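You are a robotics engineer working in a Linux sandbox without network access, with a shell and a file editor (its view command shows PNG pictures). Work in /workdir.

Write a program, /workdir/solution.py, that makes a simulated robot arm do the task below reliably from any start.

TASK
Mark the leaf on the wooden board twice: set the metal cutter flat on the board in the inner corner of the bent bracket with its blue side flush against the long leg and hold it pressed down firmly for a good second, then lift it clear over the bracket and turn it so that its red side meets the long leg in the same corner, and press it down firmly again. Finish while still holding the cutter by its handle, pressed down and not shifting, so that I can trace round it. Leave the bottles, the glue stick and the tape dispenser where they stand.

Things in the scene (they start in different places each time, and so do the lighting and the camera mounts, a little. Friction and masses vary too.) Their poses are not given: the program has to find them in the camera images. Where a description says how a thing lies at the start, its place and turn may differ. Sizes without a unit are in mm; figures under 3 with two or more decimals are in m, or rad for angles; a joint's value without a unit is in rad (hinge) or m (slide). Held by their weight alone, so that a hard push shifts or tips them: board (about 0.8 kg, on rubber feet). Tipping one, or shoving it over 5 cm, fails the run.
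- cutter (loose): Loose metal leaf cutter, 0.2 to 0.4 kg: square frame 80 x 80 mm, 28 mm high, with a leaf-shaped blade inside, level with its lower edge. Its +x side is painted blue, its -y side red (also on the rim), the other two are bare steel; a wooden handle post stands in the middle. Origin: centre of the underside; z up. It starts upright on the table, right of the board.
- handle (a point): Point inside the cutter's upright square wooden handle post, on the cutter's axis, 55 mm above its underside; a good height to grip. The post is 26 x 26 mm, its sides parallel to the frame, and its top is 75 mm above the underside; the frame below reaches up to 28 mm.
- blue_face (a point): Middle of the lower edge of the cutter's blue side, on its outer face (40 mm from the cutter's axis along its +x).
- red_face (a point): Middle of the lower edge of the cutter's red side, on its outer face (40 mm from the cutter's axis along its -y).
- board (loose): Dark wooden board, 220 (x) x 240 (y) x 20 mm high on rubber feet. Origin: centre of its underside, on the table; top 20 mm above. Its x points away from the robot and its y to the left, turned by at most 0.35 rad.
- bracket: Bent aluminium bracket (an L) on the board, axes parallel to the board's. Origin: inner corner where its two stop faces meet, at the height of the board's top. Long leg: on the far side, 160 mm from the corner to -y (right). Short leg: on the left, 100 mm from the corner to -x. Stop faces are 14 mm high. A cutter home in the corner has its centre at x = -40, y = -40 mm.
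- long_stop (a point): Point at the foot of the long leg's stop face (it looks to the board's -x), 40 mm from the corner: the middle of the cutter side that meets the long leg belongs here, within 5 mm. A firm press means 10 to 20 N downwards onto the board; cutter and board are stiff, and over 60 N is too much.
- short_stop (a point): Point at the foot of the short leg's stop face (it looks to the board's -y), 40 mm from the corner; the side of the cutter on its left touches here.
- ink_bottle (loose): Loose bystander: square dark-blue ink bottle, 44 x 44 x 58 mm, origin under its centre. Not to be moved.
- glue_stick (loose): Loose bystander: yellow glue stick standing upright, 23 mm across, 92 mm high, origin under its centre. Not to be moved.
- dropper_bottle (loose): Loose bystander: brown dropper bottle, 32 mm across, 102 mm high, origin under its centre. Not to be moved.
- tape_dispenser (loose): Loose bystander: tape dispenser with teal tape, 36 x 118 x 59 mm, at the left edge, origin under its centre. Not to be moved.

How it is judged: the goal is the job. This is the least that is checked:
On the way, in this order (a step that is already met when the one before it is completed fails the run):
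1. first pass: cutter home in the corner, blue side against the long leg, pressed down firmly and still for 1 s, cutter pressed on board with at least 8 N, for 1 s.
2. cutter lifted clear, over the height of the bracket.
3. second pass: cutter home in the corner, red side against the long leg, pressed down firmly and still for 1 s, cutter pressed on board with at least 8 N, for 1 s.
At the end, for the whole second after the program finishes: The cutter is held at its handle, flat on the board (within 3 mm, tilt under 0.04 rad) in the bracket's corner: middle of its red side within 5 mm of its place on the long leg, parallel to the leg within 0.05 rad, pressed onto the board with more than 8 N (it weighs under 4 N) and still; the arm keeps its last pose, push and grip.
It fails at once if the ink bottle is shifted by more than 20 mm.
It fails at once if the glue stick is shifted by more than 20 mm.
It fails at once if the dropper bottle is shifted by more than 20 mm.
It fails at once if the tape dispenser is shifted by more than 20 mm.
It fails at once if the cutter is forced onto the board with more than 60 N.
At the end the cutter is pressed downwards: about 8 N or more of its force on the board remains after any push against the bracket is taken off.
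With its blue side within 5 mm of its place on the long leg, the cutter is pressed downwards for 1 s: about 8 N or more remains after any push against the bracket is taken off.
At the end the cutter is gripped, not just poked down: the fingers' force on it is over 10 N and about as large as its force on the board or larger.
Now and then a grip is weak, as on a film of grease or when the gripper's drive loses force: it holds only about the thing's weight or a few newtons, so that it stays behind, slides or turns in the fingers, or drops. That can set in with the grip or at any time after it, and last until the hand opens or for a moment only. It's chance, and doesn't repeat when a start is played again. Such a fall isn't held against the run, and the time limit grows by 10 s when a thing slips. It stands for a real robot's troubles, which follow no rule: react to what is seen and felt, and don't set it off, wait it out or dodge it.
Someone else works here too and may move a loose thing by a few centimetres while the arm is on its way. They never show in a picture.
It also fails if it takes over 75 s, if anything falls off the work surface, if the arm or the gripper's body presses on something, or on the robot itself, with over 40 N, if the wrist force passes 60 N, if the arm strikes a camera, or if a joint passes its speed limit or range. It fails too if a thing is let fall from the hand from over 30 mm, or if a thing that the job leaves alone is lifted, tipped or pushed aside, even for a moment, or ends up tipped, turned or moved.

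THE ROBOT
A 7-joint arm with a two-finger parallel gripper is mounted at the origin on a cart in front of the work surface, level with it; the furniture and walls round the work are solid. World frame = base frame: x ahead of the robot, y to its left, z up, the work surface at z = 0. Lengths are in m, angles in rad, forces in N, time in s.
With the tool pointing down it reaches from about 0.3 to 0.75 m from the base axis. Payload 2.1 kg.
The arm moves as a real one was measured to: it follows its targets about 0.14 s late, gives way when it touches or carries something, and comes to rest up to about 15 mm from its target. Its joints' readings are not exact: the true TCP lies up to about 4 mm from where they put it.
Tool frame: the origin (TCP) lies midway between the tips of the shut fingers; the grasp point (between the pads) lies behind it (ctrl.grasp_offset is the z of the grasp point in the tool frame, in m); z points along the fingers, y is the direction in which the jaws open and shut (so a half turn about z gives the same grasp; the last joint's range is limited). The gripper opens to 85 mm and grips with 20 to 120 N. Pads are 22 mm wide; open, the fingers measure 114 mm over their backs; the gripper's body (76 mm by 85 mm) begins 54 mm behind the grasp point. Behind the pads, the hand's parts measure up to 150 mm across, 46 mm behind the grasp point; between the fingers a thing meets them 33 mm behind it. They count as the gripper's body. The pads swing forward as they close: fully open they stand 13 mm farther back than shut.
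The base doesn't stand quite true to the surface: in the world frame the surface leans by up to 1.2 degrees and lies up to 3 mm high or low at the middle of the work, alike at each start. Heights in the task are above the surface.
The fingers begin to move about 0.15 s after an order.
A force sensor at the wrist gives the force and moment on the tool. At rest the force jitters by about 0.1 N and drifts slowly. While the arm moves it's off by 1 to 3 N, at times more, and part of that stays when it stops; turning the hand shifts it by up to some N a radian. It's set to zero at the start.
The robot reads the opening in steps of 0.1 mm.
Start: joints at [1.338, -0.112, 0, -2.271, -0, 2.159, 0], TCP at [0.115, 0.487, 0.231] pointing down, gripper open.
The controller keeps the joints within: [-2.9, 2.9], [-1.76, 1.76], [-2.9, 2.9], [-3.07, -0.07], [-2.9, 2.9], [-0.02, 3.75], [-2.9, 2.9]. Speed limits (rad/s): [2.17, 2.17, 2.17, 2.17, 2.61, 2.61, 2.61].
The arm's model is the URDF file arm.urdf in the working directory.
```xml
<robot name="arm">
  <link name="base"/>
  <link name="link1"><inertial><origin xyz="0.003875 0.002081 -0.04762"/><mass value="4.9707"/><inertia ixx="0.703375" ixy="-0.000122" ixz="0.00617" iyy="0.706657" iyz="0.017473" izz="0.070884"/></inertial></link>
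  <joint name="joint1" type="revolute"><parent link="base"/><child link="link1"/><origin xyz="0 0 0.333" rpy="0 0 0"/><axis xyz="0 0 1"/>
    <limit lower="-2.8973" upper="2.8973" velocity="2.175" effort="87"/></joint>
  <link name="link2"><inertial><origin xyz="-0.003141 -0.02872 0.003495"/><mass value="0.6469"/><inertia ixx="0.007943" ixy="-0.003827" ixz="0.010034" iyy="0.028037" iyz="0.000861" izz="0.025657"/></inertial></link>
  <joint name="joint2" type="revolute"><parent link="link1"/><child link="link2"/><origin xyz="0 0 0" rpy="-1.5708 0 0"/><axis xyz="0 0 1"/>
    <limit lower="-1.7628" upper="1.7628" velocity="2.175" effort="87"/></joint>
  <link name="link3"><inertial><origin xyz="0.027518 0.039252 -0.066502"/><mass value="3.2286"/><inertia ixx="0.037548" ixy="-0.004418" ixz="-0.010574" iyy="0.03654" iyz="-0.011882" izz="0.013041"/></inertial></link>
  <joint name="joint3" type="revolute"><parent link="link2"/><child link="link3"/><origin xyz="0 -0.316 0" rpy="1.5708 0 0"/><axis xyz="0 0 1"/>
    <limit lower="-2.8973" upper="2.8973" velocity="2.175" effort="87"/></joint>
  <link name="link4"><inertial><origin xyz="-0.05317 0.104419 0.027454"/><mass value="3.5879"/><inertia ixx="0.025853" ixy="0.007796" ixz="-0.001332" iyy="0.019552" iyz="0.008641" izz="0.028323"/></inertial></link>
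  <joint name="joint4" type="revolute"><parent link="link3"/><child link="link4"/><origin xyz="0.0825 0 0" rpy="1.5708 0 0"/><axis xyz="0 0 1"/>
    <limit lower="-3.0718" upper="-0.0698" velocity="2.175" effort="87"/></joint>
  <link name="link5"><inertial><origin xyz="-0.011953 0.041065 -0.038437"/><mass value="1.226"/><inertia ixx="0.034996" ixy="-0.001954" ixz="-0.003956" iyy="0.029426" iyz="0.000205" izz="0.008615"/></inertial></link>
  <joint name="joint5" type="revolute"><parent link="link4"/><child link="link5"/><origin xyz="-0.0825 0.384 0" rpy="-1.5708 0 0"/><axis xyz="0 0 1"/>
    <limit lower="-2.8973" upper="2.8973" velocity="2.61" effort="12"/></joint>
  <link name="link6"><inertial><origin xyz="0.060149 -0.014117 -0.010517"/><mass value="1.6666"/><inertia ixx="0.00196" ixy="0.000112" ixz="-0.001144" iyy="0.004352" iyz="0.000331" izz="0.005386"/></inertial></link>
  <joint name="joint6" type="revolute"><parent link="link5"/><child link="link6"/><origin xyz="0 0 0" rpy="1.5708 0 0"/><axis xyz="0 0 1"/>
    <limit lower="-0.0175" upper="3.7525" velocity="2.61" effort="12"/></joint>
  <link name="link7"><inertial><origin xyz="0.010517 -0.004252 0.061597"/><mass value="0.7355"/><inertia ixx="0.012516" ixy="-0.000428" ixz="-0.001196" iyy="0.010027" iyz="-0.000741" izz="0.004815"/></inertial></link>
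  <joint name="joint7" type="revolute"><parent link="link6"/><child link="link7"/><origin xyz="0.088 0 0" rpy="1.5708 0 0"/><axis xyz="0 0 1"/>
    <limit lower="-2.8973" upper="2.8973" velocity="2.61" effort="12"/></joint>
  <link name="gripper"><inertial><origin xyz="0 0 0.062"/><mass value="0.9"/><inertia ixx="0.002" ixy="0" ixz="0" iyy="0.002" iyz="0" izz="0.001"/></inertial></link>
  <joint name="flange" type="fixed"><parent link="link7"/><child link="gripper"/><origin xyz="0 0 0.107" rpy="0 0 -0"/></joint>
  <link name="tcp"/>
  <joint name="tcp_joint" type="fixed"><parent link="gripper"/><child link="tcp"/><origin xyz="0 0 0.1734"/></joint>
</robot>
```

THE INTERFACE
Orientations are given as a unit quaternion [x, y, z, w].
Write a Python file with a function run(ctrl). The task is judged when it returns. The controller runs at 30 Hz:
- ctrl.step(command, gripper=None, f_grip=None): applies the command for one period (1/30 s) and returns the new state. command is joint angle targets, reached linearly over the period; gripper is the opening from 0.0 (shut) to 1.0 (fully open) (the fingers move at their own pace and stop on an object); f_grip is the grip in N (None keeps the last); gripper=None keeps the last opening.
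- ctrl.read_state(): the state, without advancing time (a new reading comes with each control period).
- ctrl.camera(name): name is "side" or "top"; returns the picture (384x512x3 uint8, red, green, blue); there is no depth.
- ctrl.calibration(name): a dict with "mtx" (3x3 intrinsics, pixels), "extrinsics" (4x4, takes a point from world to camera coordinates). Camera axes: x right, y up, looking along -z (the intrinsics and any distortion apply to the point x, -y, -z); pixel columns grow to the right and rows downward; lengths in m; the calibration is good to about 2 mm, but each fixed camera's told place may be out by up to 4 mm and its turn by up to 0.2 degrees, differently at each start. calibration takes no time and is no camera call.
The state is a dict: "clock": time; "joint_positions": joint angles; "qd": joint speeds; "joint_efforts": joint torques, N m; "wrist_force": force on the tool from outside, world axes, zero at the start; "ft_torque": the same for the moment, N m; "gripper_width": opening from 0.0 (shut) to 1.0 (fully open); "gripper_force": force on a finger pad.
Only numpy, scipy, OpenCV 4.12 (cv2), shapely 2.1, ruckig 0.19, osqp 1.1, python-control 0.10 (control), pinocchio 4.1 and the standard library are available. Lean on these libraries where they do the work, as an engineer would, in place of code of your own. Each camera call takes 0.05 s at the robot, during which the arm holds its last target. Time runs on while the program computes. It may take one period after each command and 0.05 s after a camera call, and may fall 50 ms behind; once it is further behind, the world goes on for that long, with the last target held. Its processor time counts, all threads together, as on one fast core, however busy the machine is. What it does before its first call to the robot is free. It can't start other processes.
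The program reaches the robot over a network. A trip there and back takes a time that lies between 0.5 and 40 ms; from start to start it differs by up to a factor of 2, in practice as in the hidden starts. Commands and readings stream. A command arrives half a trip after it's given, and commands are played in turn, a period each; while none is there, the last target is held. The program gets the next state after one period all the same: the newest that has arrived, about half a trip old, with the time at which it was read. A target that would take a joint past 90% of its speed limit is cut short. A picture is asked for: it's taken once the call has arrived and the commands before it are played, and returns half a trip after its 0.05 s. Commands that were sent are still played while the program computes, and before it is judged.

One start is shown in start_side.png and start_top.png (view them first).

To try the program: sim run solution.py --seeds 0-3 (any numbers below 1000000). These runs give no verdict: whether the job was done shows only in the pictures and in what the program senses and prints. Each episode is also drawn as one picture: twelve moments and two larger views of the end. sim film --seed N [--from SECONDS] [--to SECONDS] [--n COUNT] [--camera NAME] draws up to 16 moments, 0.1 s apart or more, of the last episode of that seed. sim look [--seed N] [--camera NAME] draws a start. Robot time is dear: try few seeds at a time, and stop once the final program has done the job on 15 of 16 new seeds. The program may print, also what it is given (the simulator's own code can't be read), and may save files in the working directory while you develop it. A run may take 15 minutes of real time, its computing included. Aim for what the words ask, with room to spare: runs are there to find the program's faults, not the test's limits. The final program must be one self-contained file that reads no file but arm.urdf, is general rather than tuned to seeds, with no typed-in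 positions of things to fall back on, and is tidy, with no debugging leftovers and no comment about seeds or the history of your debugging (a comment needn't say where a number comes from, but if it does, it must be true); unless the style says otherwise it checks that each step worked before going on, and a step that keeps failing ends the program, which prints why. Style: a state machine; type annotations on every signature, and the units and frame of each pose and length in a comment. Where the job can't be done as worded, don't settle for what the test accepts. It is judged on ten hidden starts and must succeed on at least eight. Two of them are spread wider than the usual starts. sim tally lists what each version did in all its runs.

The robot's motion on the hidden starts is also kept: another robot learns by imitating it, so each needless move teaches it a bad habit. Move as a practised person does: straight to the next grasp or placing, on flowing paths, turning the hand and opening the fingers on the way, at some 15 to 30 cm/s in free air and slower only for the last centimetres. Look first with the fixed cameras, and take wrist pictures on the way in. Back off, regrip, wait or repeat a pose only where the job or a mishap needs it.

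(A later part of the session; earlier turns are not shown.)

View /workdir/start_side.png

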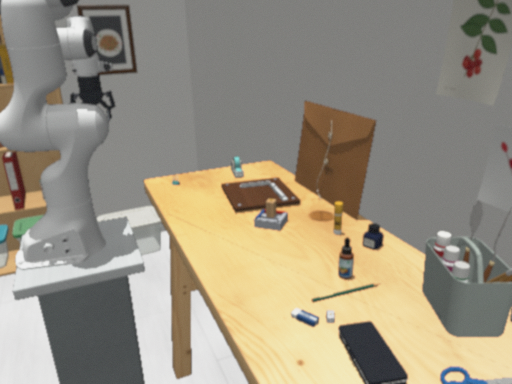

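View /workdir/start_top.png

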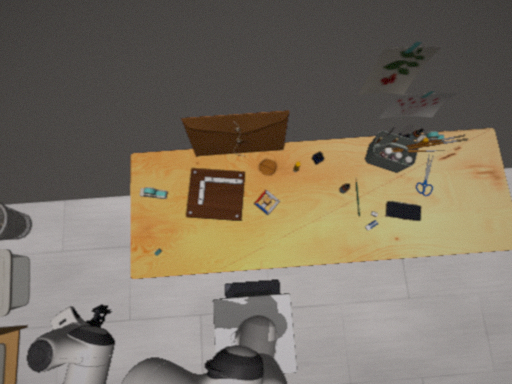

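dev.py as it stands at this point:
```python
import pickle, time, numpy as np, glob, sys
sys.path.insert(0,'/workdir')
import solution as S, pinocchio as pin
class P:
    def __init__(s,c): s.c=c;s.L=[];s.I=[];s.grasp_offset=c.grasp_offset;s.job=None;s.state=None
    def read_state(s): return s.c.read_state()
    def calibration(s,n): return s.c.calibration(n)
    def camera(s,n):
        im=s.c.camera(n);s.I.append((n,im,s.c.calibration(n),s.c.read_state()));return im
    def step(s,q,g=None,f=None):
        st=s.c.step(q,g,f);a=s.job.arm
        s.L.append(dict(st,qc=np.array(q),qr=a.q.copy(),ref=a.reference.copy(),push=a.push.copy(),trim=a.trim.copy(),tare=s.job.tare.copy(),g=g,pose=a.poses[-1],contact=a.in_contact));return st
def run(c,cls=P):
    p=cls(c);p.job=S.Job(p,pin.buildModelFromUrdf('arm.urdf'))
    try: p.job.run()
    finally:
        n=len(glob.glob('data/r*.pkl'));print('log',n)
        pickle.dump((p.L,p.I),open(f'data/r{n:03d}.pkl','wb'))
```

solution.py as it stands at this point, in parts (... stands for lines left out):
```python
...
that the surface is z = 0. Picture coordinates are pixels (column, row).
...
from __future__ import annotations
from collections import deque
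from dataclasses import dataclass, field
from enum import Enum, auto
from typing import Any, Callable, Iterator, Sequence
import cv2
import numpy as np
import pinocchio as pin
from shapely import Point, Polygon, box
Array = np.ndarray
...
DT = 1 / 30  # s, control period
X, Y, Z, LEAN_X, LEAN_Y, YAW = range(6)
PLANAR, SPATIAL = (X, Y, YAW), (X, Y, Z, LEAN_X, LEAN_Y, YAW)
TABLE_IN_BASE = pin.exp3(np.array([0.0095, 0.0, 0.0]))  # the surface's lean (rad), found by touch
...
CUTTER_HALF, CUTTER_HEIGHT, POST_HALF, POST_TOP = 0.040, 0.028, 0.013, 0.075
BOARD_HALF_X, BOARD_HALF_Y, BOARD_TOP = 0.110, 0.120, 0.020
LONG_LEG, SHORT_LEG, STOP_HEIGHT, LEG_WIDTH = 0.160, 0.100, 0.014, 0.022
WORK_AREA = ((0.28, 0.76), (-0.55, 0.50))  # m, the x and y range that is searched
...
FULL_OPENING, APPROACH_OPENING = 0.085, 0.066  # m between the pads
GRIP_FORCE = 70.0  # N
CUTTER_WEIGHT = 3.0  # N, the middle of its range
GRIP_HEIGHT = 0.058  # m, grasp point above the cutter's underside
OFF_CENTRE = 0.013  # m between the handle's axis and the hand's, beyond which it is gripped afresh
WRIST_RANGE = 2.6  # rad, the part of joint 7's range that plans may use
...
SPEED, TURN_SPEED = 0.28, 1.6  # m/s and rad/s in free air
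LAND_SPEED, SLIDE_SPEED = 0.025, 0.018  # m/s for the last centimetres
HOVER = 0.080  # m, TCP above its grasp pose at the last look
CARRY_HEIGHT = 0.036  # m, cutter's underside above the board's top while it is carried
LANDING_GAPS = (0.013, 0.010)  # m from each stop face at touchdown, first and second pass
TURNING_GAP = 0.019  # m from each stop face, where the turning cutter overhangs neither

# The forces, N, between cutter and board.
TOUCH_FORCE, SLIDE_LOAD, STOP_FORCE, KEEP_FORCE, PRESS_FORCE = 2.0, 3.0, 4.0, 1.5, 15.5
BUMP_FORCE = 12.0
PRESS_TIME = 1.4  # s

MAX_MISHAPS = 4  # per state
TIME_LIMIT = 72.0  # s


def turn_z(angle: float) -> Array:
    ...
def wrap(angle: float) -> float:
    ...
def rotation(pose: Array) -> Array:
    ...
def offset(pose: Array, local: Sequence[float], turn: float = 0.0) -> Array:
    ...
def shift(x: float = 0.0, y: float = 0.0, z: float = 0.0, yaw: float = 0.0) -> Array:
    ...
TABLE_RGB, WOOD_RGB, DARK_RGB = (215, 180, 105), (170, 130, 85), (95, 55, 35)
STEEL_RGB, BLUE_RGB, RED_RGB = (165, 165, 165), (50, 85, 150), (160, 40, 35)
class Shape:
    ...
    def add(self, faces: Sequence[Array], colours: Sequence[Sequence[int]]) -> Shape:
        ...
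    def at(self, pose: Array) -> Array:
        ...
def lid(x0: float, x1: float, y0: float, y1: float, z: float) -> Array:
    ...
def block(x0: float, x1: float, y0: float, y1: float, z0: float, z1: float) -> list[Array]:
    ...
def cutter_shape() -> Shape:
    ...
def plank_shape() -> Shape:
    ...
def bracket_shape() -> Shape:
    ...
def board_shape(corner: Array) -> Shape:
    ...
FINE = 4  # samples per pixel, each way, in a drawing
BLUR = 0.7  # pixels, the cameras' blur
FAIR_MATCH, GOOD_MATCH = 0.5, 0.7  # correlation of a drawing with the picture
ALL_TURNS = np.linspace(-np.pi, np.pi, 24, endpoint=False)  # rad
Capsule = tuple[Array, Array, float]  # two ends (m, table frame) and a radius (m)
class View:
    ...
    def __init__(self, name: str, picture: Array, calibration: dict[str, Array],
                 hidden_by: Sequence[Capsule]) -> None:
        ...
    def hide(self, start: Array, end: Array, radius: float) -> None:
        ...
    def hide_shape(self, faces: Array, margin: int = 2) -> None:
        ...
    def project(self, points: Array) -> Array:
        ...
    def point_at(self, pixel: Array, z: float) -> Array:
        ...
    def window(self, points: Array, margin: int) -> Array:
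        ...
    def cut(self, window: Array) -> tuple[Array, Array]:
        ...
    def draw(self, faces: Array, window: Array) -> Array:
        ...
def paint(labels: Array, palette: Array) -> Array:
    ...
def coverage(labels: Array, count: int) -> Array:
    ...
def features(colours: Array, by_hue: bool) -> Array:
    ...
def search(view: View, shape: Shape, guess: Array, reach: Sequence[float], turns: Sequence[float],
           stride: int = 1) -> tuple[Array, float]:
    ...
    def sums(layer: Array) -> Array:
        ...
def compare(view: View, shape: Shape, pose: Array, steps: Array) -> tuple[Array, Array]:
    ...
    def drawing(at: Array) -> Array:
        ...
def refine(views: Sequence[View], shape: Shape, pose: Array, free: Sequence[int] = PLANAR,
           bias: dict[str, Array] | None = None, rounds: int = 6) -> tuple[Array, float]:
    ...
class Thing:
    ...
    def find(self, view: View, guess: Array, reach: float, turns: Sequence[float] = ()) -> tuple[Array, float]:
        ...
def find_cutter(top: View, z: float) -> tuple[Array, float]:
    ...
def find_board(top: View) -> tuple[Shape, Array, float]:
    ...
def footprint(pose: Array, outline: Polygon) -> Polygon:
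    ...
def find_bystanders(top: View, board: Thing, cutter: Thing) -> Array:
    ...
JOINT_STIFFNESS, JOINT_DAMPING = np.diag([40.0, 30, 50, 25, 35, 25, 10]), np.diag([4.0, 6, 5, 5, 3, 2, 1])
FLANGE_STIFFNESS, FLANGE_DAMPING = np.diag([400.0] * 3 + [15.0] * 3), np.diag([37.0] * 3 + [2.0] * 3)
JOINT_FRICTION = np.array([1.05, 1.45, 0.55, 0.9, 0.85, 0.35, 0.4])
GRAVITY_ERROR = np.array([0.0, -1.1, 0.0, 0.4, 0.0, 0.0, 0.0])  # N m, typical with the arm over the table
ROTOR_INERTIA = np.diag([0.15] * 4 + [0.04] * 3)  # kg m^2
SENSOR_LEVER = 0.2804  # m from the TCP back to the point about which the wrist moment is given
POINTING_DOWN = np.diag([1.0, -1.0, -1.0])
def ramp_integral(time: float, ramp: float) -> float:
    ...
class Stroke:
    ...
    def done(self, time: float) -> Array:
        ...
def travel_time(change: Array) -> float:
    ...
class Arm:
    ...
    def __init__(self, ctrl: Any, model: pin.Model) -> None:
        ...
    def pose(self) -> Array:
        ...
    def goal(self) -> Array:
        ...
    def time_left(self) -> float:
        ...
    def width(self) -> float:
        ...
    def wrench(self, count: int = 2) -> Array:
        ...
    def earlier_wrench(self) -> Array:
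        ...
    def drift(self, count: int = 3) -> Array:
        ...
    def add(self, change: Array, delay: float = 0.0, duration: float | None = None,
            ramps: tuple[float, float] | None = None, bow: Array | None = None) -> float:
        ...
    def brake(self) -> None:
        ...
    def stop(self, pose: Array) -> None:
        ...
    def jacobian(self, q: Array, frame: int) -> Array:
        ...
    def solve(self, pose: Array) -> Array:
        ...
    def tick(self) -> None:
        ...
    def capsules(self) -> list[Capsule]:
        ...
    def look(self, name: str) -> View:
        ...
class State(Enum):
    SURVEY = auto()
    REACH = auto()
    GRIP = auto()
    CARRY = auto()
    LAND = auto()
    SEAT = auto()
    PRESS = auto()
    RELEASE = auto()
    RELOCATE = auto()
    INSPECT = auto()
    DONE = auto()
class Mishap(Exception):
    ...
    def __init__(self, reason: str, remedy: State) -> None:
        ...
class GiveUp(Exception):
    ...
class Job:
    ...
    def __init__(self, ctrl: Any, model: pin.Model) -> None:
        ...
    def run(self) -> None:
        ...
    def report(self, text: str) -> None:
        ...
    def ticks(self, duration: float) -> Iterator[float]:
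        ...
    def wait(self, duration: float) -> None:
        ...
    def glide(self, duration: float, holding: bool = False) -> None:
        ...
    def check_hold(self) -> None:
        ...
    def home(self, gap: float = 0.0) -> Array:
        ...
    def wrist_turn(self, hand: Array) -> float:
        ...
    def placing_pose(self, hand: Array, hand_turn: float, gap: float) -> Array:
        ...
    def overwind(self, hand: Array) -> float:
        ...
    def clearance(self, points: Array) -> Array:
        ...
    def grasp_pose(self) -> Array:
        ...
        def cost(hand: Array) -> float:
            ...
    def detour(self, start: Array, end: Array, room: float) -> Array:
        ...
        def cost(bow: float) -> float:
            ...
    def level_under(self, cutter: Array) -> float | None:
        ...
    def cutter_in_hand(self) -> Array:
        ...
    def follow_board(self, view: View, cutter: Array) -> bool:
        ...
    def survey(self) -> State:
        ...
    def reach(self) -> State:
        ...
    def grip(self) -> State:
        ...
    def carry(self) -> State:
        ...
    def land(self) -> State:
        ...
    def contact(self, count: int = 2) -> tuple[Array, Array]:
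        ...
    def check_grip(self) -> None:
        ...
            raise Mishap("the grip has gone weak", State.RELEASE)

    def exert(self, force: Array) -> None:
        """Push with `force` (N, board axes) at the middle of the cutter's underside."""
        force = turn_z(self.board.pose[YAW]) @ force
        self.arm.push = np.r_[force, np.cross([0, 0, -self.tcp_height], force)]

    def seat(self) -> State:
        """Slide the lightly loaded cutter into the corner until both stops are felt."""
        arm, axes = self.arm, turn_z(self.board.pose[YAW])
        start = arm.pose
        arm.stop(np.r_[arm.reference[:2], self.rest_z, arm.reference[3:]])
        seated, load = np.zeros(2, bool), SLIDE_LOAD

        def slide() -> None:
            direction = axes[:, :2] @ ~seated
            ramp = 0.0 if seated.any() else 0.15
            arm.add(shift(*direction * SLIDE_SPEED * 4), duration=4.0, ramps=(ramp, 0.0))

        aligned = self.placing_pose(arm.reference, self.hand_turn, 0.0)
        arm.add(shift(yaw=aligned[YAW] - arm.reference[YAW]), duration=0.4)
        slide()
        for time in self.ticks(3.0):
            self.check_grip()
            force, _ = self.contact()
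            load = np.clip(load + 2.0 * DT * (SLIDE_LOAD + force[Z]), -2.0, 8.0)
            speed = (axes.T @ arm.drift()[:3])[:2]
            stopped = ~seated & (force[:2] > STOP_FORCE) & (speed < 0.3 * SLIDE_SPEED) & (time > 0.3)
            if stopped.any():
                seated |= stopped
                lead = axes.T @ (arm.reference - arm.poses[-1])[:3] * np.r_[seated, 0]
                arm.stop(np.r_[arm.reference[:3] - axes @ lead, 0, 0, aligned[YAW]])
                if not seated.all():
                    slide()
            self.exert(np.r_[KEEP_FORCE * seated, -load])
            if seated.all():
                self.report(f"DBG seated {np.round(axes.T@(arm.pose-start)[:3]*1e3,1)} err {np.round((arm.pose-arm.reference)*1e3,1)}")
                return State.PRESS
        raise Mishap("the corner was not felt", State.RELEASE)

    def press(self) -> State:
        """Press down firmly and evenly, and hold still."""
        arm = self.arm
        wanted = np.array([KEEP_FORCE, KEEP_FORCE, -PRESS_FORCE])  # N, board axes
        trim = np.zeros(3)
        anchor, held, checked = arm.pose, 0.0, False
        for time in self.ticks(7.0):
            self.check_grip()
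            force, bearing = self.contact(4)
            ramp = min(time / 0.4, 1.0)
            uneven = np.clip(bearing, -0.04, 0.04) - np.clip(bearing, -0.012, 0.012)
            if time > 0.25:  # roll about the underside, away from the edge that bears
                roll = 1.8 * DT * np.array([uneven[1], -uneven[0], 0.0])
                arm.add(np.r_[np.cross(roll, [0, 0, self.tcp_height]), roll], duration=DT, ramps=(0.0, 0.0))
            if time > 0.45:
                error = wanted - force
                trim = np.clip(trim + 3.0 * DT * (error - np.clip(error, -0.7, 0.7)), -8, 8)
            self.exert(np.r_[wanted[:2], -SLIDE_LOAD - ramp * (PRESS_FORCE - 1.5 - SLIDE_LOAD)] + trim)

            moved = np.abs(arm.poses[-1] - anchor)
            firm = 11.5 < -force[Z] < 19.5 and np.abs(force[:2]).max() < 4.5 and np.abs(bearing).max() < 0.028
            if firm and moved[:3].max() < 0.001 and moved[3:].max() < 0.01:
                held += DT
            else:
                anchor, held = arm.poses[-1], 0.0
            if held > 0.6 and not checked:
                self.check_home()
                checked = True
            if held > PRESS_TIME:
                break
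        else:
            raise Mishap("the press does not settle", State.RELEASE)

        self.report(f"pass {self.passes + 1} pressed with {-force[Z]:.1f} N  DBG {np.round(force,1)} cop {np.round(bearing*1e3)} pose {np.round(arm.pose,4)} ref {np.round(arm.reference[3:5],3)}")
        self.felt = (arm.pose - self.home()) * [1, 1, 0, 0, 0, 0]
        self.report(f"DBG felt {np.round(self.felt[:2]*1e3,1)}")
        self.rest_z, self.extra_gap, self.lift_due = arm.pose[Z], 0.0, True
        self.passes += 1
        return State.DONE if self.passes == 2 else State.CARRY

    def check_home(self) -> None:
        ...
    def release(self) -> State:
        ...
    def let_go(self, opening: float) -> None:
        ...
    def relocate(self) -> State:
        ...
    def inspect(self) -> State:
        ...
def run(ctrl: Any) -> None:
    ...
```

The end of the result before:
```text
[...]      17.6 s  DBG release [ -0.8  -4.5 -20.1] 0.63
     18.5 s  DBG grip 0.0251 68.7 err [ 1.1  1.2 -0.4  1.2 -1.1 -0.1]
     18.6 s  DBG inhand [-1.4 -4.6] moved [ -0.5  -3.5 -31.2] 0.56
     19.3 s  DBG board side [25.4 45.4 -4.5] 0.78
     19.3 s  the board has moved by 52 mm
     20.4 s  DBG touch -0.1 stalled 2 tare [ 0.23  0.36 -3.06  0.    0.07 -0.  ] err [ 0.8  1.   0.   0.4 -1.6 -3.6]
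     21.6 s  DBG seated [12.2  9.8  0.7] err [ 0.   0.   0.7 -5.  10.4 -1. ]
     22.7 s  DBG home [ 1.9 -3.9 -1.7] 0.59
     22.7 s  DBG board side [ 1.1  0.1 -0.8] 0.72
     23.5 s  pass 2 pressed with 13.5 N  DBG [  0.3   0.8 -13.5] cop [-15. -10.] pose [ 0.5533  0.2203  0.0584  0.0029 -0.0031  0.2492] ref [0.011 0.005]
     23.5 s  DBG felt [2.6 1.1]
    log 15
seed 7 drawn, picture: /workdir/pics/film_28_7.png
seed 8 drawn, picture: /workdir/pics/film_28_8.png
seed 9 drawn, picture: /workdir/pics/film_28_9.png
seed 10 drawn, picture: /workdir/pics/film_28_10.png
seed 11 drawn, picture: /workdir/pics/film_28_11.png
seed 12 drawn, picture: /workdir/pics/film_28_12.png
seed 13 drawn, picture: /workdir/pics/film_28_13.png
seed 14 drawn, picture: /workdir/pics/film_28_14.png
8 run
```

```bash
cd /workdir; cat > seatpl.py <<'E'
import sys,pickle,numpy as np,pinocchio as pin
import matplotlib; matplotlib.use('Agg'); import matplotlib.pyplot as plt
ns=[int(a) for a in sys.argv[1:]]
f,ax=plt.subplots(len(ns),2,figsize=(20,3*len(ns)),squeeze=False)
for r,n in enumerate(ns):
    L,I=pickle.load(open(f'data/r{n:03d}.pkl','rb'))
    g=lambda k:np.array([l[k] for l in L]);t=g('clock');c=g('contact');z=g('pose')[:,2]
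    st=[i for i in range(1,len(t)) if c[i] and not c[i-1] and z[i]>.05][:2]
    yaw=(g('pose')[st[0]+30,5]+np.pi/4)%(np.pi/2)-np.pi/4;R=pin.rpy.rpyToMatrix(0,0,yaw)
    for a,i in zip(ax[r],st):
        s=slice(i-8,i+85);F=-(g('wrist_force')[s]-L[i+1]['tare'][:3])@R;T=(g('ft_torque')[s]-L[i+1]['tare'][3:])@R;p=(g('pose')[s,:3]-g('pose')[i,:3])@R*1e3
        a.plot(t[s],F*[1,1,-1]);a.set_prop_cycle(None);a.plot(t[s],p[:,:2]/3,'--');a.set_prop_cycle(None);a.plot(t[s],np.c_[T[:,1],-T[:,0]]/.32,':');a.set_ylim(-2,10);a.grid();a.set_title(n)
plt.tight_layout();plt.savefig('t.png',dpi=80)
E
python seatpl.py 15 9 10 12 14
```

View /workdir/t.png

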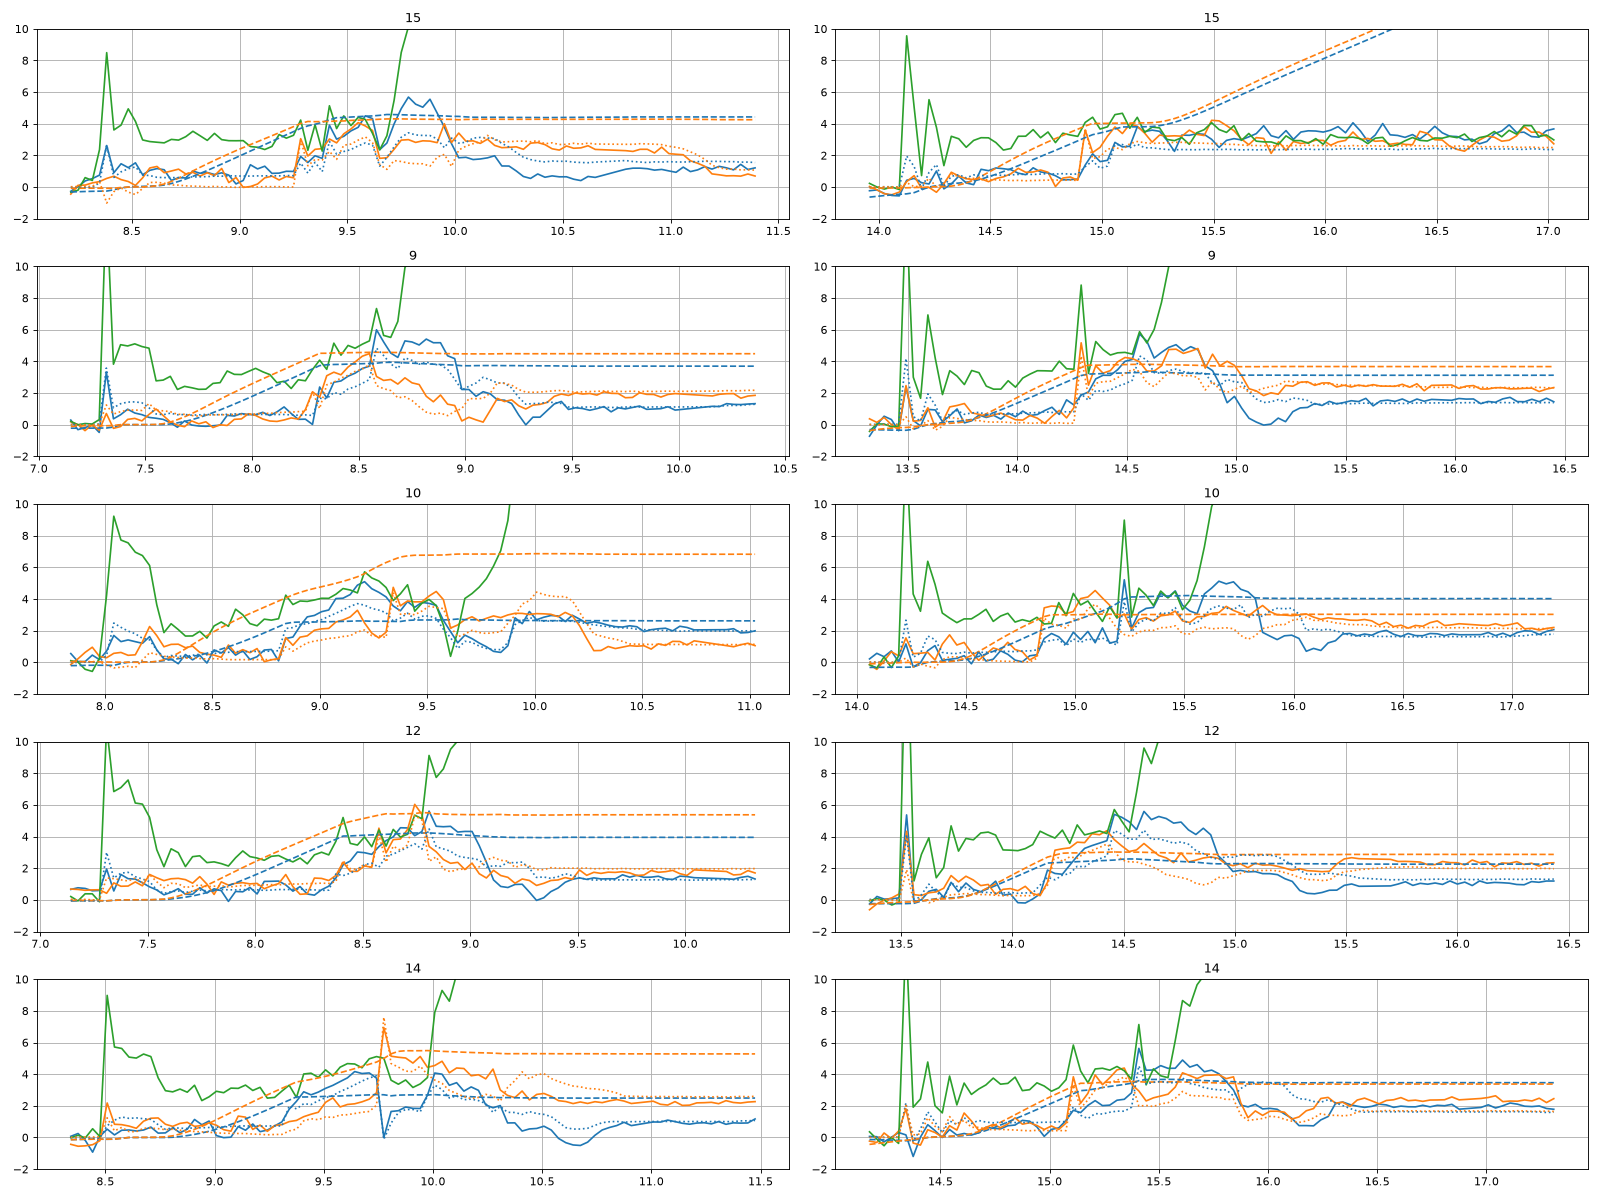

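```bash
cd /workdir; cat > replay.py <<'E'
import sys,pickle,numpy as np,pinocchio as pin
np.set_printoptions(precision=1,suppress=True,linewidth=200)
for n in range(int(sys.argv[1]),int(sys.argv[2])+1):
    L,I=pickle.load(open(f'data/r{n:03d}.pkl','rb'))
    g=lambda k:np.array([l[k] for l in L]);t=g('clock');c=g('contact');P=g('pose');push=g('push')
    st=[i for i in range(1,len(t)) if c[i] and not c[i-1] and .05<P[i,2]<.07 and L[i]['gripper_force']>30]
    for i in st:
        yaw=(P[i+10,5]+np.pi/4)%(np.pi/2)-np.pi/4;R=pin.rpy.rpyToMatrix(0,0,yaw)
        e=i+next((k for k in range(95) if push[i+k,2]<-9),90)
        s=slice(i,e);F=-(g('wrist_force')[s]-L[i+1]['tare'][:3])@R;T=(g('ft_torque')[s]-L[i+1]['tare'][3:])@R;p=(P[s,:3]-P[i,:3])@R*1e3
        f=(F[:,:2]+np.c_[T[:,1],-T[:,0]]/.32)/2;o=[]
        for a in (0,1):
            ff=np.convolve(f[:,a],np.ones(3)/3)[:len(f)];v=np.r_[0,0,0,(p[3:,a]-p[:-3,a])*10]
            k=next((k for k in range(13,len(f)) if v[k]<5 and ff[k]>1.7),None)
            free=(np.arange(len(f))>13)&(p[:,a]<p[-1,a]-2.5)
            o.append(f"| fire {k} left {p[-1,a]-p[k,a] if k else -1:.1f} F {ff[k] if k else 0:.1f} free: Fmax {ff[free].max(initial=0):.1f} Fmed {np.median(ff[free]) if free.any() else 0:.1f} vmin {v[free].min(initial=99):.0f} endF {ff[-8]:.1f}")
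        print(n,e-i,*o)
E
python replay.py 1 15
```

```text
1 42 | fire 27 left 0.1 F 2.0 free: Fmax 0.8 Fmed 0.7 vmin 16 endF 3.6 | fire 36 left -0.1 F 4.8 free: Fmax 1.7 Fmed 0.5 vmin 11 endF 3.1
1 41 | fire 20 left 0.1 F 2.2 free: Fmax 0.0 Fmed 0.0 vmin 99 endF 1.3 | fire 35 left -0.2 F 3.9 free: Fmax 1.8 Fmed 1.3 vmin 9 endF 3.7
2 62 | fire 30 left 0.4 F 2.4 free: Fmax 0.6 Fmed 0.2 vmin 16 endF 1.7 | fire 49 left -0.1 F 2.4 free: Fmax 1.7 Fmed 0.9 vmin 10 endF 3.7
2 32 | fire 19 left 0.1 F 2.1 free: Fmax 0.0 Fmed 0.0 vmin 99 endF 3.6 | fire 19 left 0.1 F 2.5 free: Fmax 0.0 Fmed 0.0 vmin 99 endF 3.7
3 48 | fire 31 left 0.4 F 2.3 free: Fmax 0.6 Fmed 0.5 vmin 12 endF 3.9 | fire 33 left 0.5 F 1.9 free: Fmax 0.3 Fmed 0.2 vmin 18 endF 3.9
3 38 | fire 23 left 0.5 F 2.0 free: Fmax 0.5 Fmed 0.5 vmin 19 endF 3.7 | fire 23 left 0.5 F 2.1 free: Fmax 0.3 Fmed 0.1 vmin 18 endF 3.7
4 43 | fire 36 left -0.3 F 4.1 free: Fmax 1.5 Fmed 0.7 vmin 13 endF 4.2 | fire 27 left 0.1 F 2.9 free: Fmax 0.6 Fmed 0.4 vmin 18 endF 2.2
4 40 | fire 22 left 0.2 F 2.1 free: Fmax 0.7 Fmed 0.7 vmin 18 endF 3.9 | fire 33 left -0.2 F 5.5 free: Fmax 1.6 Fmed 0.6 vmin 10 endF 5.7
5 53 | fire 24 left -0.1 F 1.8 free: Fmax 0.4 Fmed 0.3 vmin 17 endF 1.0 | fire 42 left -0.1 F 2.9 free: Fmax 2.1 Fmed 1.3 vmin 10 endF 3.5
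5 43 | fire 24 left 3.5 F 1.7 free: Fmax 1.9 Fmed 1.5 vmin 3 endF 3.6 | fire 21 left 0.1 F 3.0 free: Fmax 0.3 Fmed 0.3 vmin 19 endF 2.6
6 48 | fire 30 left 0.7 F 2.0 free: Fmax 0.5 Fmed 0.4 vmin 15 endF 3.4 | fire 36 left 1.0 F 2.6 free: Fmax 0.8 Fmed 0.1 vmin 10 endF 3.8
6 40 | fire 21 left 0.3 F 2.3 free: Fmax 0.7 Fmed 0.7 vmin 17 endF 2.1 | fire 33 left -0.2 F 4.3 free: Fmax 1.5 Fmed 1.0 vmin 10 endF 4.2
7 49 | fire 26 left 0.2 F 2.1 free: Fmax 0.7 Fmed 0.5 vmin 19 endF 2.1 | fire 39 left -0.1 F 3.4 free: Fmax 2.0 Fmed 0.6 vmin 9 endF 3.8
7 58 | fire 45 left 0.1 F 2.2 free: Fmax 1.1 Fmed 0.7 vmin 15 endF 3.5 | fire 46 left -0.1 F 2.9 free: Fmax 0.7 Fmed 0.5 vmin 9 endF 3.5
8 45 | fire 30 left 0.8 F 2.1 free: Fmax 0.8 Fmed 0.7 vmin 14 endF 3.5 | fire 30 left 0.4 F 2.0 free: Fmax 0.8 Fmed 0.6 vmin 18 endF 3.6
8 36 | fire 23 left 0.6 F 2.2 free: Fmax 0.9 Fmed 0.7 vmin 18 endF 3.4 | fire 22 left 0.5 F 2.5 free: Fmax 0.7 Fmed 0.6 vmin 20 endF 3.8
9 43 | fire 30 left 0.1 F 2.1 free: Fmax 0.8 Fmed 0.7 vmin 16 endF 3.9 | fire 30 left -0.1 F 2.9 free: Fmax 0.6 Fmed 0.5 vmin 18 endF 3.6
9 36 | fire 24 left 0.1 F 2.3 free: Fmax 0.8 Fmed 0.7 vmin 18 endF 3.2 | fire 24 left 0.0 F 2.8 free: Fmax 0.3 Fmed 0.2 vmin 20 endF 3.7
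10 51 | fire 25 left 0.4 F 2.3 free: Fmax 0.7 Fmed 0.6 vmin 12 endF 3.3 | fire 41 left 0.2 F 3.5 free: Fmax 2.4 Fmed 1.1 vmin 10 endF 3.8
10 41 | fire 30 left 0.0 F 2.6 free: Fmax 1.6 Fmed 1.4 vmin 11 endF 3.4 | fire 19 left 0.1 F 2.8 free: Fmax 0.0 Fmed 0.0 vmin 99 endF 2.5
11 44 | fire 28 left -0.0 F 2.3 free: Fmax 0.8 Fmed 0.6 vmin 14 endF 4.1 | fire 31 left -0.1 F 2.5 free: Fmax 0.6 Fmed 0.3 vmin 17 endF 4.2
11 38 | fire 27 left 0.0 F 2.8 free: Fmax 0.7 Fmed 0.6 vmin 17 endF 3.8 | fire 23 left 0.1 F 2.7 free: Fmax 1.1 Fmed 1.0 vmin 20 endF 3.9
12 47 | fire 33 left 0.1 F 2.4 free: Fmax 0.9 Fmed 0.6 vmin 13 endF 3.7 | fire 37 left -0.1 F 3.5 free: Fmax 1.2 Fmed 0.9 vmin 17 endF 3.7
12 33 | fire 20 left 0.2 F 2.0 free: Fmax 0.0 Fmed 0.0 vmin 99 endF 3.7 | fire 20 left 0.0 F 3.0 free: Fmax 0.0 Fmed 0.0 vmin 99 endF 3.7
13 45 | fire 32 left 0.1 F 2.2 free: Fmax 0.5 Fmed 0.4 vmin 15 endF 3.8 | fire 36 left -0.1 F 3.6 free: Fmax 0.8 Fmed 0.6 vmin 18 endF 3.3
13 39 | fire 24 left 0.6 F 2.2 free: Fmax 0.7 Fmed 0.6 vmin 17 endF 3.7 | fire 25 left 0.2 F 2.9 free: Fmax 0.5 Fmed 0.4 vmin 19 endF 4.3
14 47 | fire 26 left 0.0 F 2.5 free: Fmax 0.7 Fmed 0.6 vmin 13 endF 1.8 | fire 40 left -0.3 F 4.6 free: Fmax 1.8 Fmed 0.7 vmin 8 endF 4.6
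14 39 | fire 32 left -0.2 F 3.9 free: Fmax 1.0 Fmed 0.8 vmin 18 endF 4.3 | fire 24 left 0.0 F 3.1 free: Fmax 0.7 Fmed 0.6 vmin 21 endF 2.3
15 41 | fire 32 left 0.3 F 2.9 free: Fmax 1.0 Fmed 0.8 vmin 18 endF 3.2 | fire 27 left 0.5 F 1.9 free: Fmax 0.4 Fmed 0.2 vmin 17 endF 3.4
15 90 | fire 28 left 34.7 F 2.8 free: Fmax 3.1 Fmed 2.8 vmin 0 endF 2.8 | fire 25 left 35.8 F 2.7 free: Fmax 3.4 Fmed 2.8 vmin 0 endF 3.1
15 43 | fire 31 left 0.5 F 2.2 free: Fmax 1.1 Fmed 0.4 vmin 17 endF 3.5 | fire 28 left 0.1 F 2.8 free: Fmax 0.5 Fmed 0.3 vmin 14 endF 3.2
```

```bash
cd /workdir; python - <<'E'
s=open('solution.py').read()
def R(a,b):
    global s
    assert s.count(a)==1,a
    s=s.replace(a,b)
def B(a,b,new):
    global s
    i=s.index(a);j=s.index(b,i);s=s[:i]+new+s[j:]
B("# The forces, N","PRESS_TIME",'''# The forces between cutter and board, N.
TOUCH_FORCE = 2.0  # tells a touchdown, if the hand stalls too
SLIDE_LOAD = 3.0  # downwards while sliding
STOP_FORCE = 1.8  # tells a stop face, if the hand stalls too; the board can slip at about 3 N
DRAG_FORCE = 2.3  # more than sliding takes: moving on with this drags the board
KEEP_FORCE = 1.5  # against each stop face once it is met
PRESS_FORCE = 15.5
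BUMP_FORCE = 12.0  # a collision, in free air
''')
B("    def seat(self)","    def press(self)",'''    def side_force(self) -> Array:
        """The sideways force (N, board x and y) of the lightly loaded cutter on the board. The wrist
        moment tells it with less noise than the force reading does, so the two are averaged."""
        wrench = self.arm.wrench(3) - self.tare
        by_moment = np.array([wrench[4], -wrench[3], 0.0]) / (SENSOR_LEVER + self.tcp_height)
        return (turn_z(-self.board.pose[YAW]) @ (by_moment - wrench[:3]))[:2] / 2

    def seat(self) -> State:
        """Slide the lightly loaded cutter into the corner until each stop face has been felt."""
        arm, axes = self.arm, turn_z(self.board.pose[YAW])
        start, yaw = arm.pose, self.placing_pose(arm.reference, self.hand_turn, 0.0)[YAW]
        longest = 0.03 + self.extra_gap  # m of sliding along either leg
        seated, stalled, dragged, load = np.zeros(2, bool), np.zeros(2), np.zeros(2), SLIDE_LOAD

        def slide(reference: Array, ramp: float) -> None:
            arm.stop(reference)
            arm.add(shift(yaw=yaw - reference[YAW]), duration=0.4)
            arm.add(shift(*axes[:, :2] @ ~seated * SLIDE_SPEED * 4), duration=4.0, ramps=(ramp, 0.0))

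        slide(np.r_[arm.reference[:2], self.rest_z, arm.reference[3:]], 0.15)
        for time in self.ticks(3.5):
            self.check_grip()
            force, speed = self.side_force(), (axes.T @ arm.drift(2)[:3])[:2]
            stalled = (stalled + 1) * (speed < 0.3 * SLIDE_SPEED) * (time > 0.35)
            dragged = (dragged + speed * DT) * (force > DRAG_FORCE)
            met = ~seated & (((stalled >= 3) & (force > STOP_FORCE)) | (dragged > 0.005))
            if met.any():  # one at a time, as meeting one face also brakes the slide along it
                axis = np.argmax(force * met)
                seated[axis], stalled[:] = True, -1
                self.report(f"DBG met {axis} {np.round(force,1)} drag {np.round(dragged*1e3,1)} slid {np.round(axes.T@(arm.pose-start)[:3]*1e3,1)}")
                lead = axes[:, axis] * (axes[:, axis] @ (arm.reference - arm.pose)[:3])
                slide(arm.reference - shift(*lead), 0.0)
            if seated.all():
                return State.PRESS
            if (axes.T @ (arm.pose - start)[:3]).max() > longest:
                break
            load = np.clip(load + 2.0 * DT * (SLIDE_LOAD + self.contact()[0][Z]), -2.0, 8.0)
            self.exert(np.r_[KEEP_FORCE * seated, -load])

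        arm.stop(arm.pose)
        moved = self.follow_board(arm.look("side"), self.cutter_in_hand())
        if moved and np.linalg.norm((self.cutter_in_hand() - self.home())[:2]) < 0.008:
            return State.PRESS  # the cutter has been pushing the board along by its corner
        raise Mishap("the corner was not felt", State.CARRY if moved else State.RELEASE)

''')
open('solution.py','w').write(s)
E
cat > fault.py <<'E'
import sys; sys.path.insert(0,'/workdir')
import dev, numpy as np, solution as S
from shapely import Point, Polygon
class F(dev.P):
    kind=None;t0=None;over=False
    def step(s,q,g=None,f=None):
        j=s.job;a=j.arm;t=a.state['clock'];k=s.kind
        if s.t0 is None and a.state['gripper_force']>30:
            loc=S.turn_z(-j.board.pose[5])@(a.pose-j.board.pose)[:3]
            hit={'table':a.pose[2]>.085 and np.linalg.norm((a.pose-j.cutter.pose)[:2])>.03,
                 'edge':loc[1]>-.215,'bracket':loc[1]>-.12,'behind':True,
                 'press':a.push[2]<-10,'press2':a.push[2]<-10 and j.passes==1,'lift2':j.passes==1,
                 'turn':j.passes==1 and abs(a.velocity[5])>1.5,'moment':loc[1]>-.25}[k]
            if hit: s.t0=t;print('INJECT',k,t)
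        fake=False
        if s.t0 is not None and not s.over:
            dur={'press':9,'press2':9,'behind':1.1,'lift2':.9,'moment':.06}.get(k,.3)
            if g>0 or t>s.t0+dur: s.over=True
            else: g=.029/.085;fake=True
        st=super().step(q,g,f)
        if fake: st=dict(st,gripper_force=69.)
        return st
def make(k):
    F.kind=k
    return lambda c: dev.run(c,F)
E
for k in table edge bracket behind press press2 lift2 turn moment; do printf "import sys; sys.path.insert(0,'/workdir')\nimport fault\ndef run(c):\n    fault.make('$k')(c)\n" > f_$k.py; done
sim run dev.py --seeds 14; sim run f_edge.py --seeds 15; sim run f_press.py --seeds 16;  sim run f_lift2.py --seeds 17
```

```text
seed 14: ran (19.01 s, 0.28 s of it while the program computed)
  peaks (forces smoothed over 0.04 s; joint_speed as a share of its limit): {'wrist_N': 12.49, 'joint_speed': 0.74}
  printed:
      0.1 s  DBG scores 0.80 0.85
      0.1 s  DBG [0.5541 0.2224 0.02   0.     0.     0.2537] [ 0.6214 -0.1779  0.      0.      0.     -3.021 ] [ -2.   -7.8   0.    0.    0.  -26.2] [-0.1 -6.3  0.   0.   0.  -7.3]
      3.5 s  DBG hover [-0.3  0.7  0.   0.   0.   2.4] 0.90
      4.6 s  DBG board top [ 0.3 -0.7 -2. ] 0.84
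      4.8 s  DBG grip 0.0251 68.7 err [-0.2  0.2 -0.3 -3.2  0.8 -0.7]
      4.8 s  DBG inhand [1.  1.7] moved [ 0.8  1.8 18.3] 0.91
      7.4 s  DBG board side [0.3 0.4 0.8] 0.77
      8.5 s  DBG touch 0.2 stalled 2 tare [ 0.25  0.69 -3.07  0.14  0.06  0.01] err [ 0.5 -0.4  0.   0.6 -2.2  0.4]
      9.5 s  DBG met 1 [1.9 2.4] drag [0.  0.1] slid [13.  12.7 -0. ]
      9.6 s  DBG met 0 [3.8 2. ] drag [0.2 0. ] slid [13.3 12.7  0.1]
     10.9 s  DBG home [ 2.   3.5 62. ] 0.83
     10.9 s  DBG board side [ 0.8  0.4 -1.4] 0.70
     11.7 s  pass 1 pressed with 14.8 N  DBG [  1.2   2.2 -14.8] cop [ -8. -12.] pose [ 0.5259  0.1729  0.0585  0.0094  0.0053 -1.3098] ref [0.006 0.005]
     11.7 s  DBG felt [ 0.4 -0.7]
     14.5 s  DBG touch 0.8 stalled 2 tare [ 0.23  0.45 -3.47  0.03  0.08 -0.  ] err [ 0.2  0.   0.   2.  -2.9 -2.9]
     15.4 s  DBG met 1 [1.6 2.8] drag [0.  0.1] slid [11.4 11.3 -0.4]
     15.5 s  DBG met 0 [3.7 2.9] drag [0.1 0.1] slid [11.6 11.3 -0.3]
     16.9 s  DBG home [ -0.5  -3.7 -16.4] 0.74
     16.9 s  DBG board side [ 1.1  0.6 -1.4] 0.71
     17.7 s  pass 2 pressed with 14.7 N  DBG [  1.6   2.2 -14.7] cop [-1.  8.] pose [ 5.270e-01  1.745e-01  5.860e-02 -5.000e-04  6.900e-03  2.553e-01] ref [0.007 0.009]
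     17.7 s  DBG felt [1.5 0.8]
    log 16
seed 14 drawn, picture: /workdir/pics/film_29_14.png
1 run
seed 15: ran (20.27 s, 0.23 s of it while the program computed)
  peaks (forces smoothed over 0.04 s; joint_speed as a share of its limit): {'wrist_N': 12.95, 'joint_speed': 0.63}
  printed:
      0.1 s  DBG scores 0.79 0.82
      0.1 s  DBG [ 0.609   0.1691  0.02    0.      0.     -0.3186] [ 0.4976 -0.2895  0.      0.      0.     -0.3014] [ -1.7  -3.4   0.    0.    0.  -17.5] [ 0.2 -4.8  0.   0.   0.  -3.4]
      3.6 s  DBG hover [-0.5  0.8  0.   0.   0.  14.7] 0.91
      4.7 s  DBG board top [-0.3 -0.1  0.6] 0.96
      4.8 s  DBG grip 0.0251 68.7 err [-0.2  0.5 -0.2 -2.1  1.2  0.1]
      4.9 s  DBG inhand [0.7 1.7] moved [ 0.4  2.1 35.9] 0.90
    INJECT edge 6.5167
      7.1 s  DBG board side [-0.6  0.6 -1.7] 0.81
      7.1 s  LAND: the cutter has slipped out of the hand
      8.0 s  DBG spot [ 0.5618  0.1891  0.      0.      0.     -0.2913] 0.88 None
      8.0 s  DBG spot [ 0.5436  0.1388  0.02    0.      0.     -0.2845] 0.86 0.02
      8.1 s  DBG hover [ 0.   0.3  0.   0.   0.  -0.5] 0.88
      9.4 s  DBG grip 0.0251 68.5 err [ 1.3  0.4  0.2 -0.6 -2.2 -1.3]
      9.5 s  DBG inhand [-1.3 -0.4] moved [-0.2 -0.1  2.1] 0.90
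     10.4 s  DBG met 1 [1.7 3.1] drag [0.  0.2] slid [10.7  8.8  0.5]
     10.9 s  DBG met 0 [3.5 1.2] drag [0.4 0. ] slid [16.6  8.8  0.6]
     12.4 s  DBG home [-1.2 -7.5  1.5] 0.87
     12.4 s  DBG board side [-1.9  1.6 13.5] 0.79
     13.1 s  pass 1 pressed with 14.9 N  DBG [  1.5   1.2 -14.9] cop [-2.  0.] pose [ 5.624e-01  1.422e-01  5.910e-02 -3.000e-04 -2.100e-03 -3.199e-01] ref [-0.003 -0.001]
     13.1 s  DBG felt [ 4.  -1.4]
     15.8 s  DBG touch 0.5 stalled 2 tare [ 0.07  0.01 -2.74  0.01  0.01 -0.  ] err [ 1.3 -1.1  0.   0.3 -2.4  0.1]
     16.4 s  DBG met 0 [2.5 1. ] drag [0.1 0. ] slid [4.6 6.7 0.1]
     17.0 s  DBG met 1 [1.5 3.2] drag [0.  0.2] slid [ 4.6 15.6  0.2]
     18.2 s  DBG home [  3.   -1.3 -39.1] 0.78
     18.2 s  DBG board side [-1.7  1.4 11.6] 0.80
     19.0 s  pass 2 pressed with 15.6 N  DBG [  1.5   2.2 -15.6] cop [-12.   0.] pose [ 5.6000e-01  1.4780e-01  5.9100e-02  8.6000e-03 -1.0000e-04  1.2445e+00] ref [ 0.012 -0.003]
     19.0 s  DBG felt [1.6 4.2]
    log 17
seed 15 drawn, picture: /workdir/pics/film_30_15.png
1 run
seed 16: ran (21.26 s, 0.39 s of it while the program computed)
  peaks (forces smoothed over 0.04 s; joint_speed as a share of its limit): {'wrist_N': 17.78, 'joint_speed': 0.85}; upsets: ['cutter was moved 20 mm at 2.6 s']
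  printed:
      0.1 s  DBG scores 0.61 0.86
      0.1 s  DBG [ 0.6665  0.0604  0.02    0.      0.     -0.1102] [ 0.4017 -0.2556  0.      0.      0.      1.7915] [ 0.8 -1.2  0.   0.   0.  -7.6] [ 6.2 -0.7  0.   0.   0.   0.1]
      3.3 s  DBG hover [18.  -3.2  0.   0.   0.  49.8] 0.82
      3.3 s  the cutter has moved by 18 mm
      4.4 s  DBG board top [ 5.8 -0.9 -2.6] 0.88
      4.6 s  DBG grip 0.0251 68.4 err [ 0.3  1.  -0.2 -1.4  0.4  0.5]
      4.7 s  DBG inhand [ 0.3 -4.3] moved [ 0.7 -3.5 36.9] 0.79
      6.5 s  DBG board side [-1.6 -0.6  1.3] 0.66
      7.7 s  DBG touch 0.4 stalled 2 tare [-0.23  0.67 -2.56  0.21  0.04 -0.01] err [ 0.8 -0.   0.  -0.3 -1.2  2.7]
      8.7 s  DBG met 0 [2.6 1.1] drag [0.1 0. ] slid [10.8 14.3  0.1]
      9.2 s  DBG met 1 [1.5 1.9] drag [-0.  0.] slid [10.6 23.2  0.1]
    INJECT press 9.4833
      9.8 s  PRESS: the fingers are sliding down the handle
     10.2 s  DBG release [-0.3 -8.7 -0.1] 0.85
     11.1 s  DBG grip 0.0251 68.7 err [ 0.8  0.7  0.1  3.1 -1.   0.2]
     11.1 s  DBG inhand [-0.3 -9.1] moved [ 0.2 -8.3 24.6] 0.90
     11.6 s  DBG met 1 [0.7 2.3] drag [0. 0.] slid [0.7 0.5 0.3]
     11.8 s  DBG met 0 [2.2 1.9] drag [0. 0.] slid [3.2 0.5 0.5]
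     13.3 s  DBG home [-1.3  1.8  6.2] 0.89
     13.3 s  DBG board side [-1.2  1.6 21.5] 0.61
     14.1 s  pass 1 pressed with 14.9 N  DBG [  1.4   2.  -14.9] cop [ 5. 11.] pose [ 6.2210e-01  3.6900e-02  5.8900e-02  2.3000e-03  1.6000e-03 -1.6722e+00] ref [0.002 0.003]
     14.1 s  DBG felt [-0.2 11.9]
     16.8 s  DBG touch 0.5 stalled 2 tare [-0.31  0.25 -2.3   0.08  0.13 -0.01] err [ 0.6 -0.3  0.   1.6 -2.3 -2.8]
     17.4 s  DBG met 0 [2.7 2.5] drag [0.  0.1] slid [4.5 5.2 0.1]
     17.5 s  DBG met 1 [2.7 3.8] drag [0.2 0.3] slid [4.6 5.4 0.2]
     19.1 s  DBG home [ -1.7   3.5 -16.5] 0.82
     19.1 s  DBG board side [0.  0.9 6.7] 0.60
     19.9 s  pass 2 pressed with 14.6 N  DBG [  1.    1.7 -14.6] cop [-12.  -9.] pose [ 0.6164  0.0323  0.0589  0.0046  0.0021 -0.1087] ref [0.012 0.003]
     19.9 s  DBG felt [-5.9  7.3]
    log 18
seed 16 drawn, picture: /workdir/pics/film_31_16.png
1 run
seed 17: ran (23.31 s, 0.26 s of it while the program computed)
  peaks (forces smoothed over 0.04 s; joint_speed as a share of its limit): {'wrist_N': 19.43, 'joint_speed': 0.65}
  printed:
      0.1 s  DBG scores 0.71 0.89
      0.1 s  DBG [ 0.6265  0.0635  0.02    0.      0.     -0.0926] [ 0.5391 -0.3003  0.      0.      0.     -2.9479] [-1.2 -5.7  0.   0.   0.  -9.6] [-3.5 -7.   0.   0.   0.  -8.5]
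      3.7 s  DBG hover [ 0.7 -1.4  0.   0.   0.  -8.6] 0.87
      4.7 s  DBG board top [-0.2 -0.1 -1. ] 0.92
      4.9 s  DBG grip 0.0251 68.7 err [-0.2  0.7 -0.5 -1.9  1.8  1.5]
      5.0 s  DBG inhand [ 1.2 -2.2] moved [ 1.  -1.6 22.5] 0.86
      7.4 s  DBG board side [ 0. -0. -1.] 0.73
      8.5 s  DBG touch -0.1 stalled 2 tare [ 0.38 -0.21 -3.17  0.04  0.09  0.02] err [ 0.2 -0.6  0.   0.6 -1.8  0.4]
      9.7 s  DBG met 1 [1.4 2.7] drag [0.  0.3] slid [17.4 17.5  0.2]
      9.9 s  DBG met 0 [2.9 2.3] drag [0.2 0. ] slid [18.7 17.6  0.5]
     11.1 s  DBG home [ -1.9  -2.9 -13.1] 0.89
     11.1 s  DBG board side [-2.2  0.5 13.7] 0.69
     11.9 s  pass 1 pressed with 15.1 N  DBG [  2.2   2.  -15.1] cop [4. 1.] pose [ 0.5896  0.0306  0.057   0.0021 -0.0057 -0.0998] ref [ 0.003 -0.008]
     11.9 s  DBG felt [6.6 3.3]
    INJECT lift2 11.925
     13.1 s  CARRY: the cutter has slipped out of the hand
     14.0 s  DBG spot [ 0.5997  0.0634  0.      0.      0.     -0.0969] 0.84 None
     14.0 s  DBG spot [ 0.5794  0.0165  0.02    0.      0.     -0.1067] 0.91 0.02
     14.8 s  DBG hover [ 1.   2.   0.   0.   0.  -1.3] 0.90
     16.1 s  DBG grip 0.0251 68.7 err [ 2.3  1.   0.5  1.7 -1.5  9.5]
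     16.2 s  DBG inhand [-1.6 -2.2] moved [ 0.5 -1.1 12.5] 0.91
     18.9 s  DBG touch 0.3 stalled 2 tare [ 0.03  0.13 -3.04 -0.01 -0.03  0.  ] err [ 0.5 -1.4  0.   0.2 -2.4 -1.4]
     19.4 s  DBG met 0 [2.6 1.4] drag [0.1 0. ] slid [4.2 7.7 0. ]
     19.7 s  DBG met 1 [2.3 2.8] drag [-0.  0.] slid [ 4.3 11.1  0.2]
     21.2 s  DBG home [-1.1 -2.3 41.2] 0.83
     21.2 s  DBG board side [-0.1  0.1  1. ] 0.69
     22.0 s  pass 2 pressed with 14.3 N  DBG [  1.9   2.1 -14.3] cop [8. 2.] pose [0.5841 0.0306 0.0594 0.0066 0.0038 1.4794] ref [0.016 0.003]
     22.0 s  DBG felt [1.  3.2]
    log 19
seed 17 drawn, picture: /workdir/pics/film_32_17.png
1 run
```

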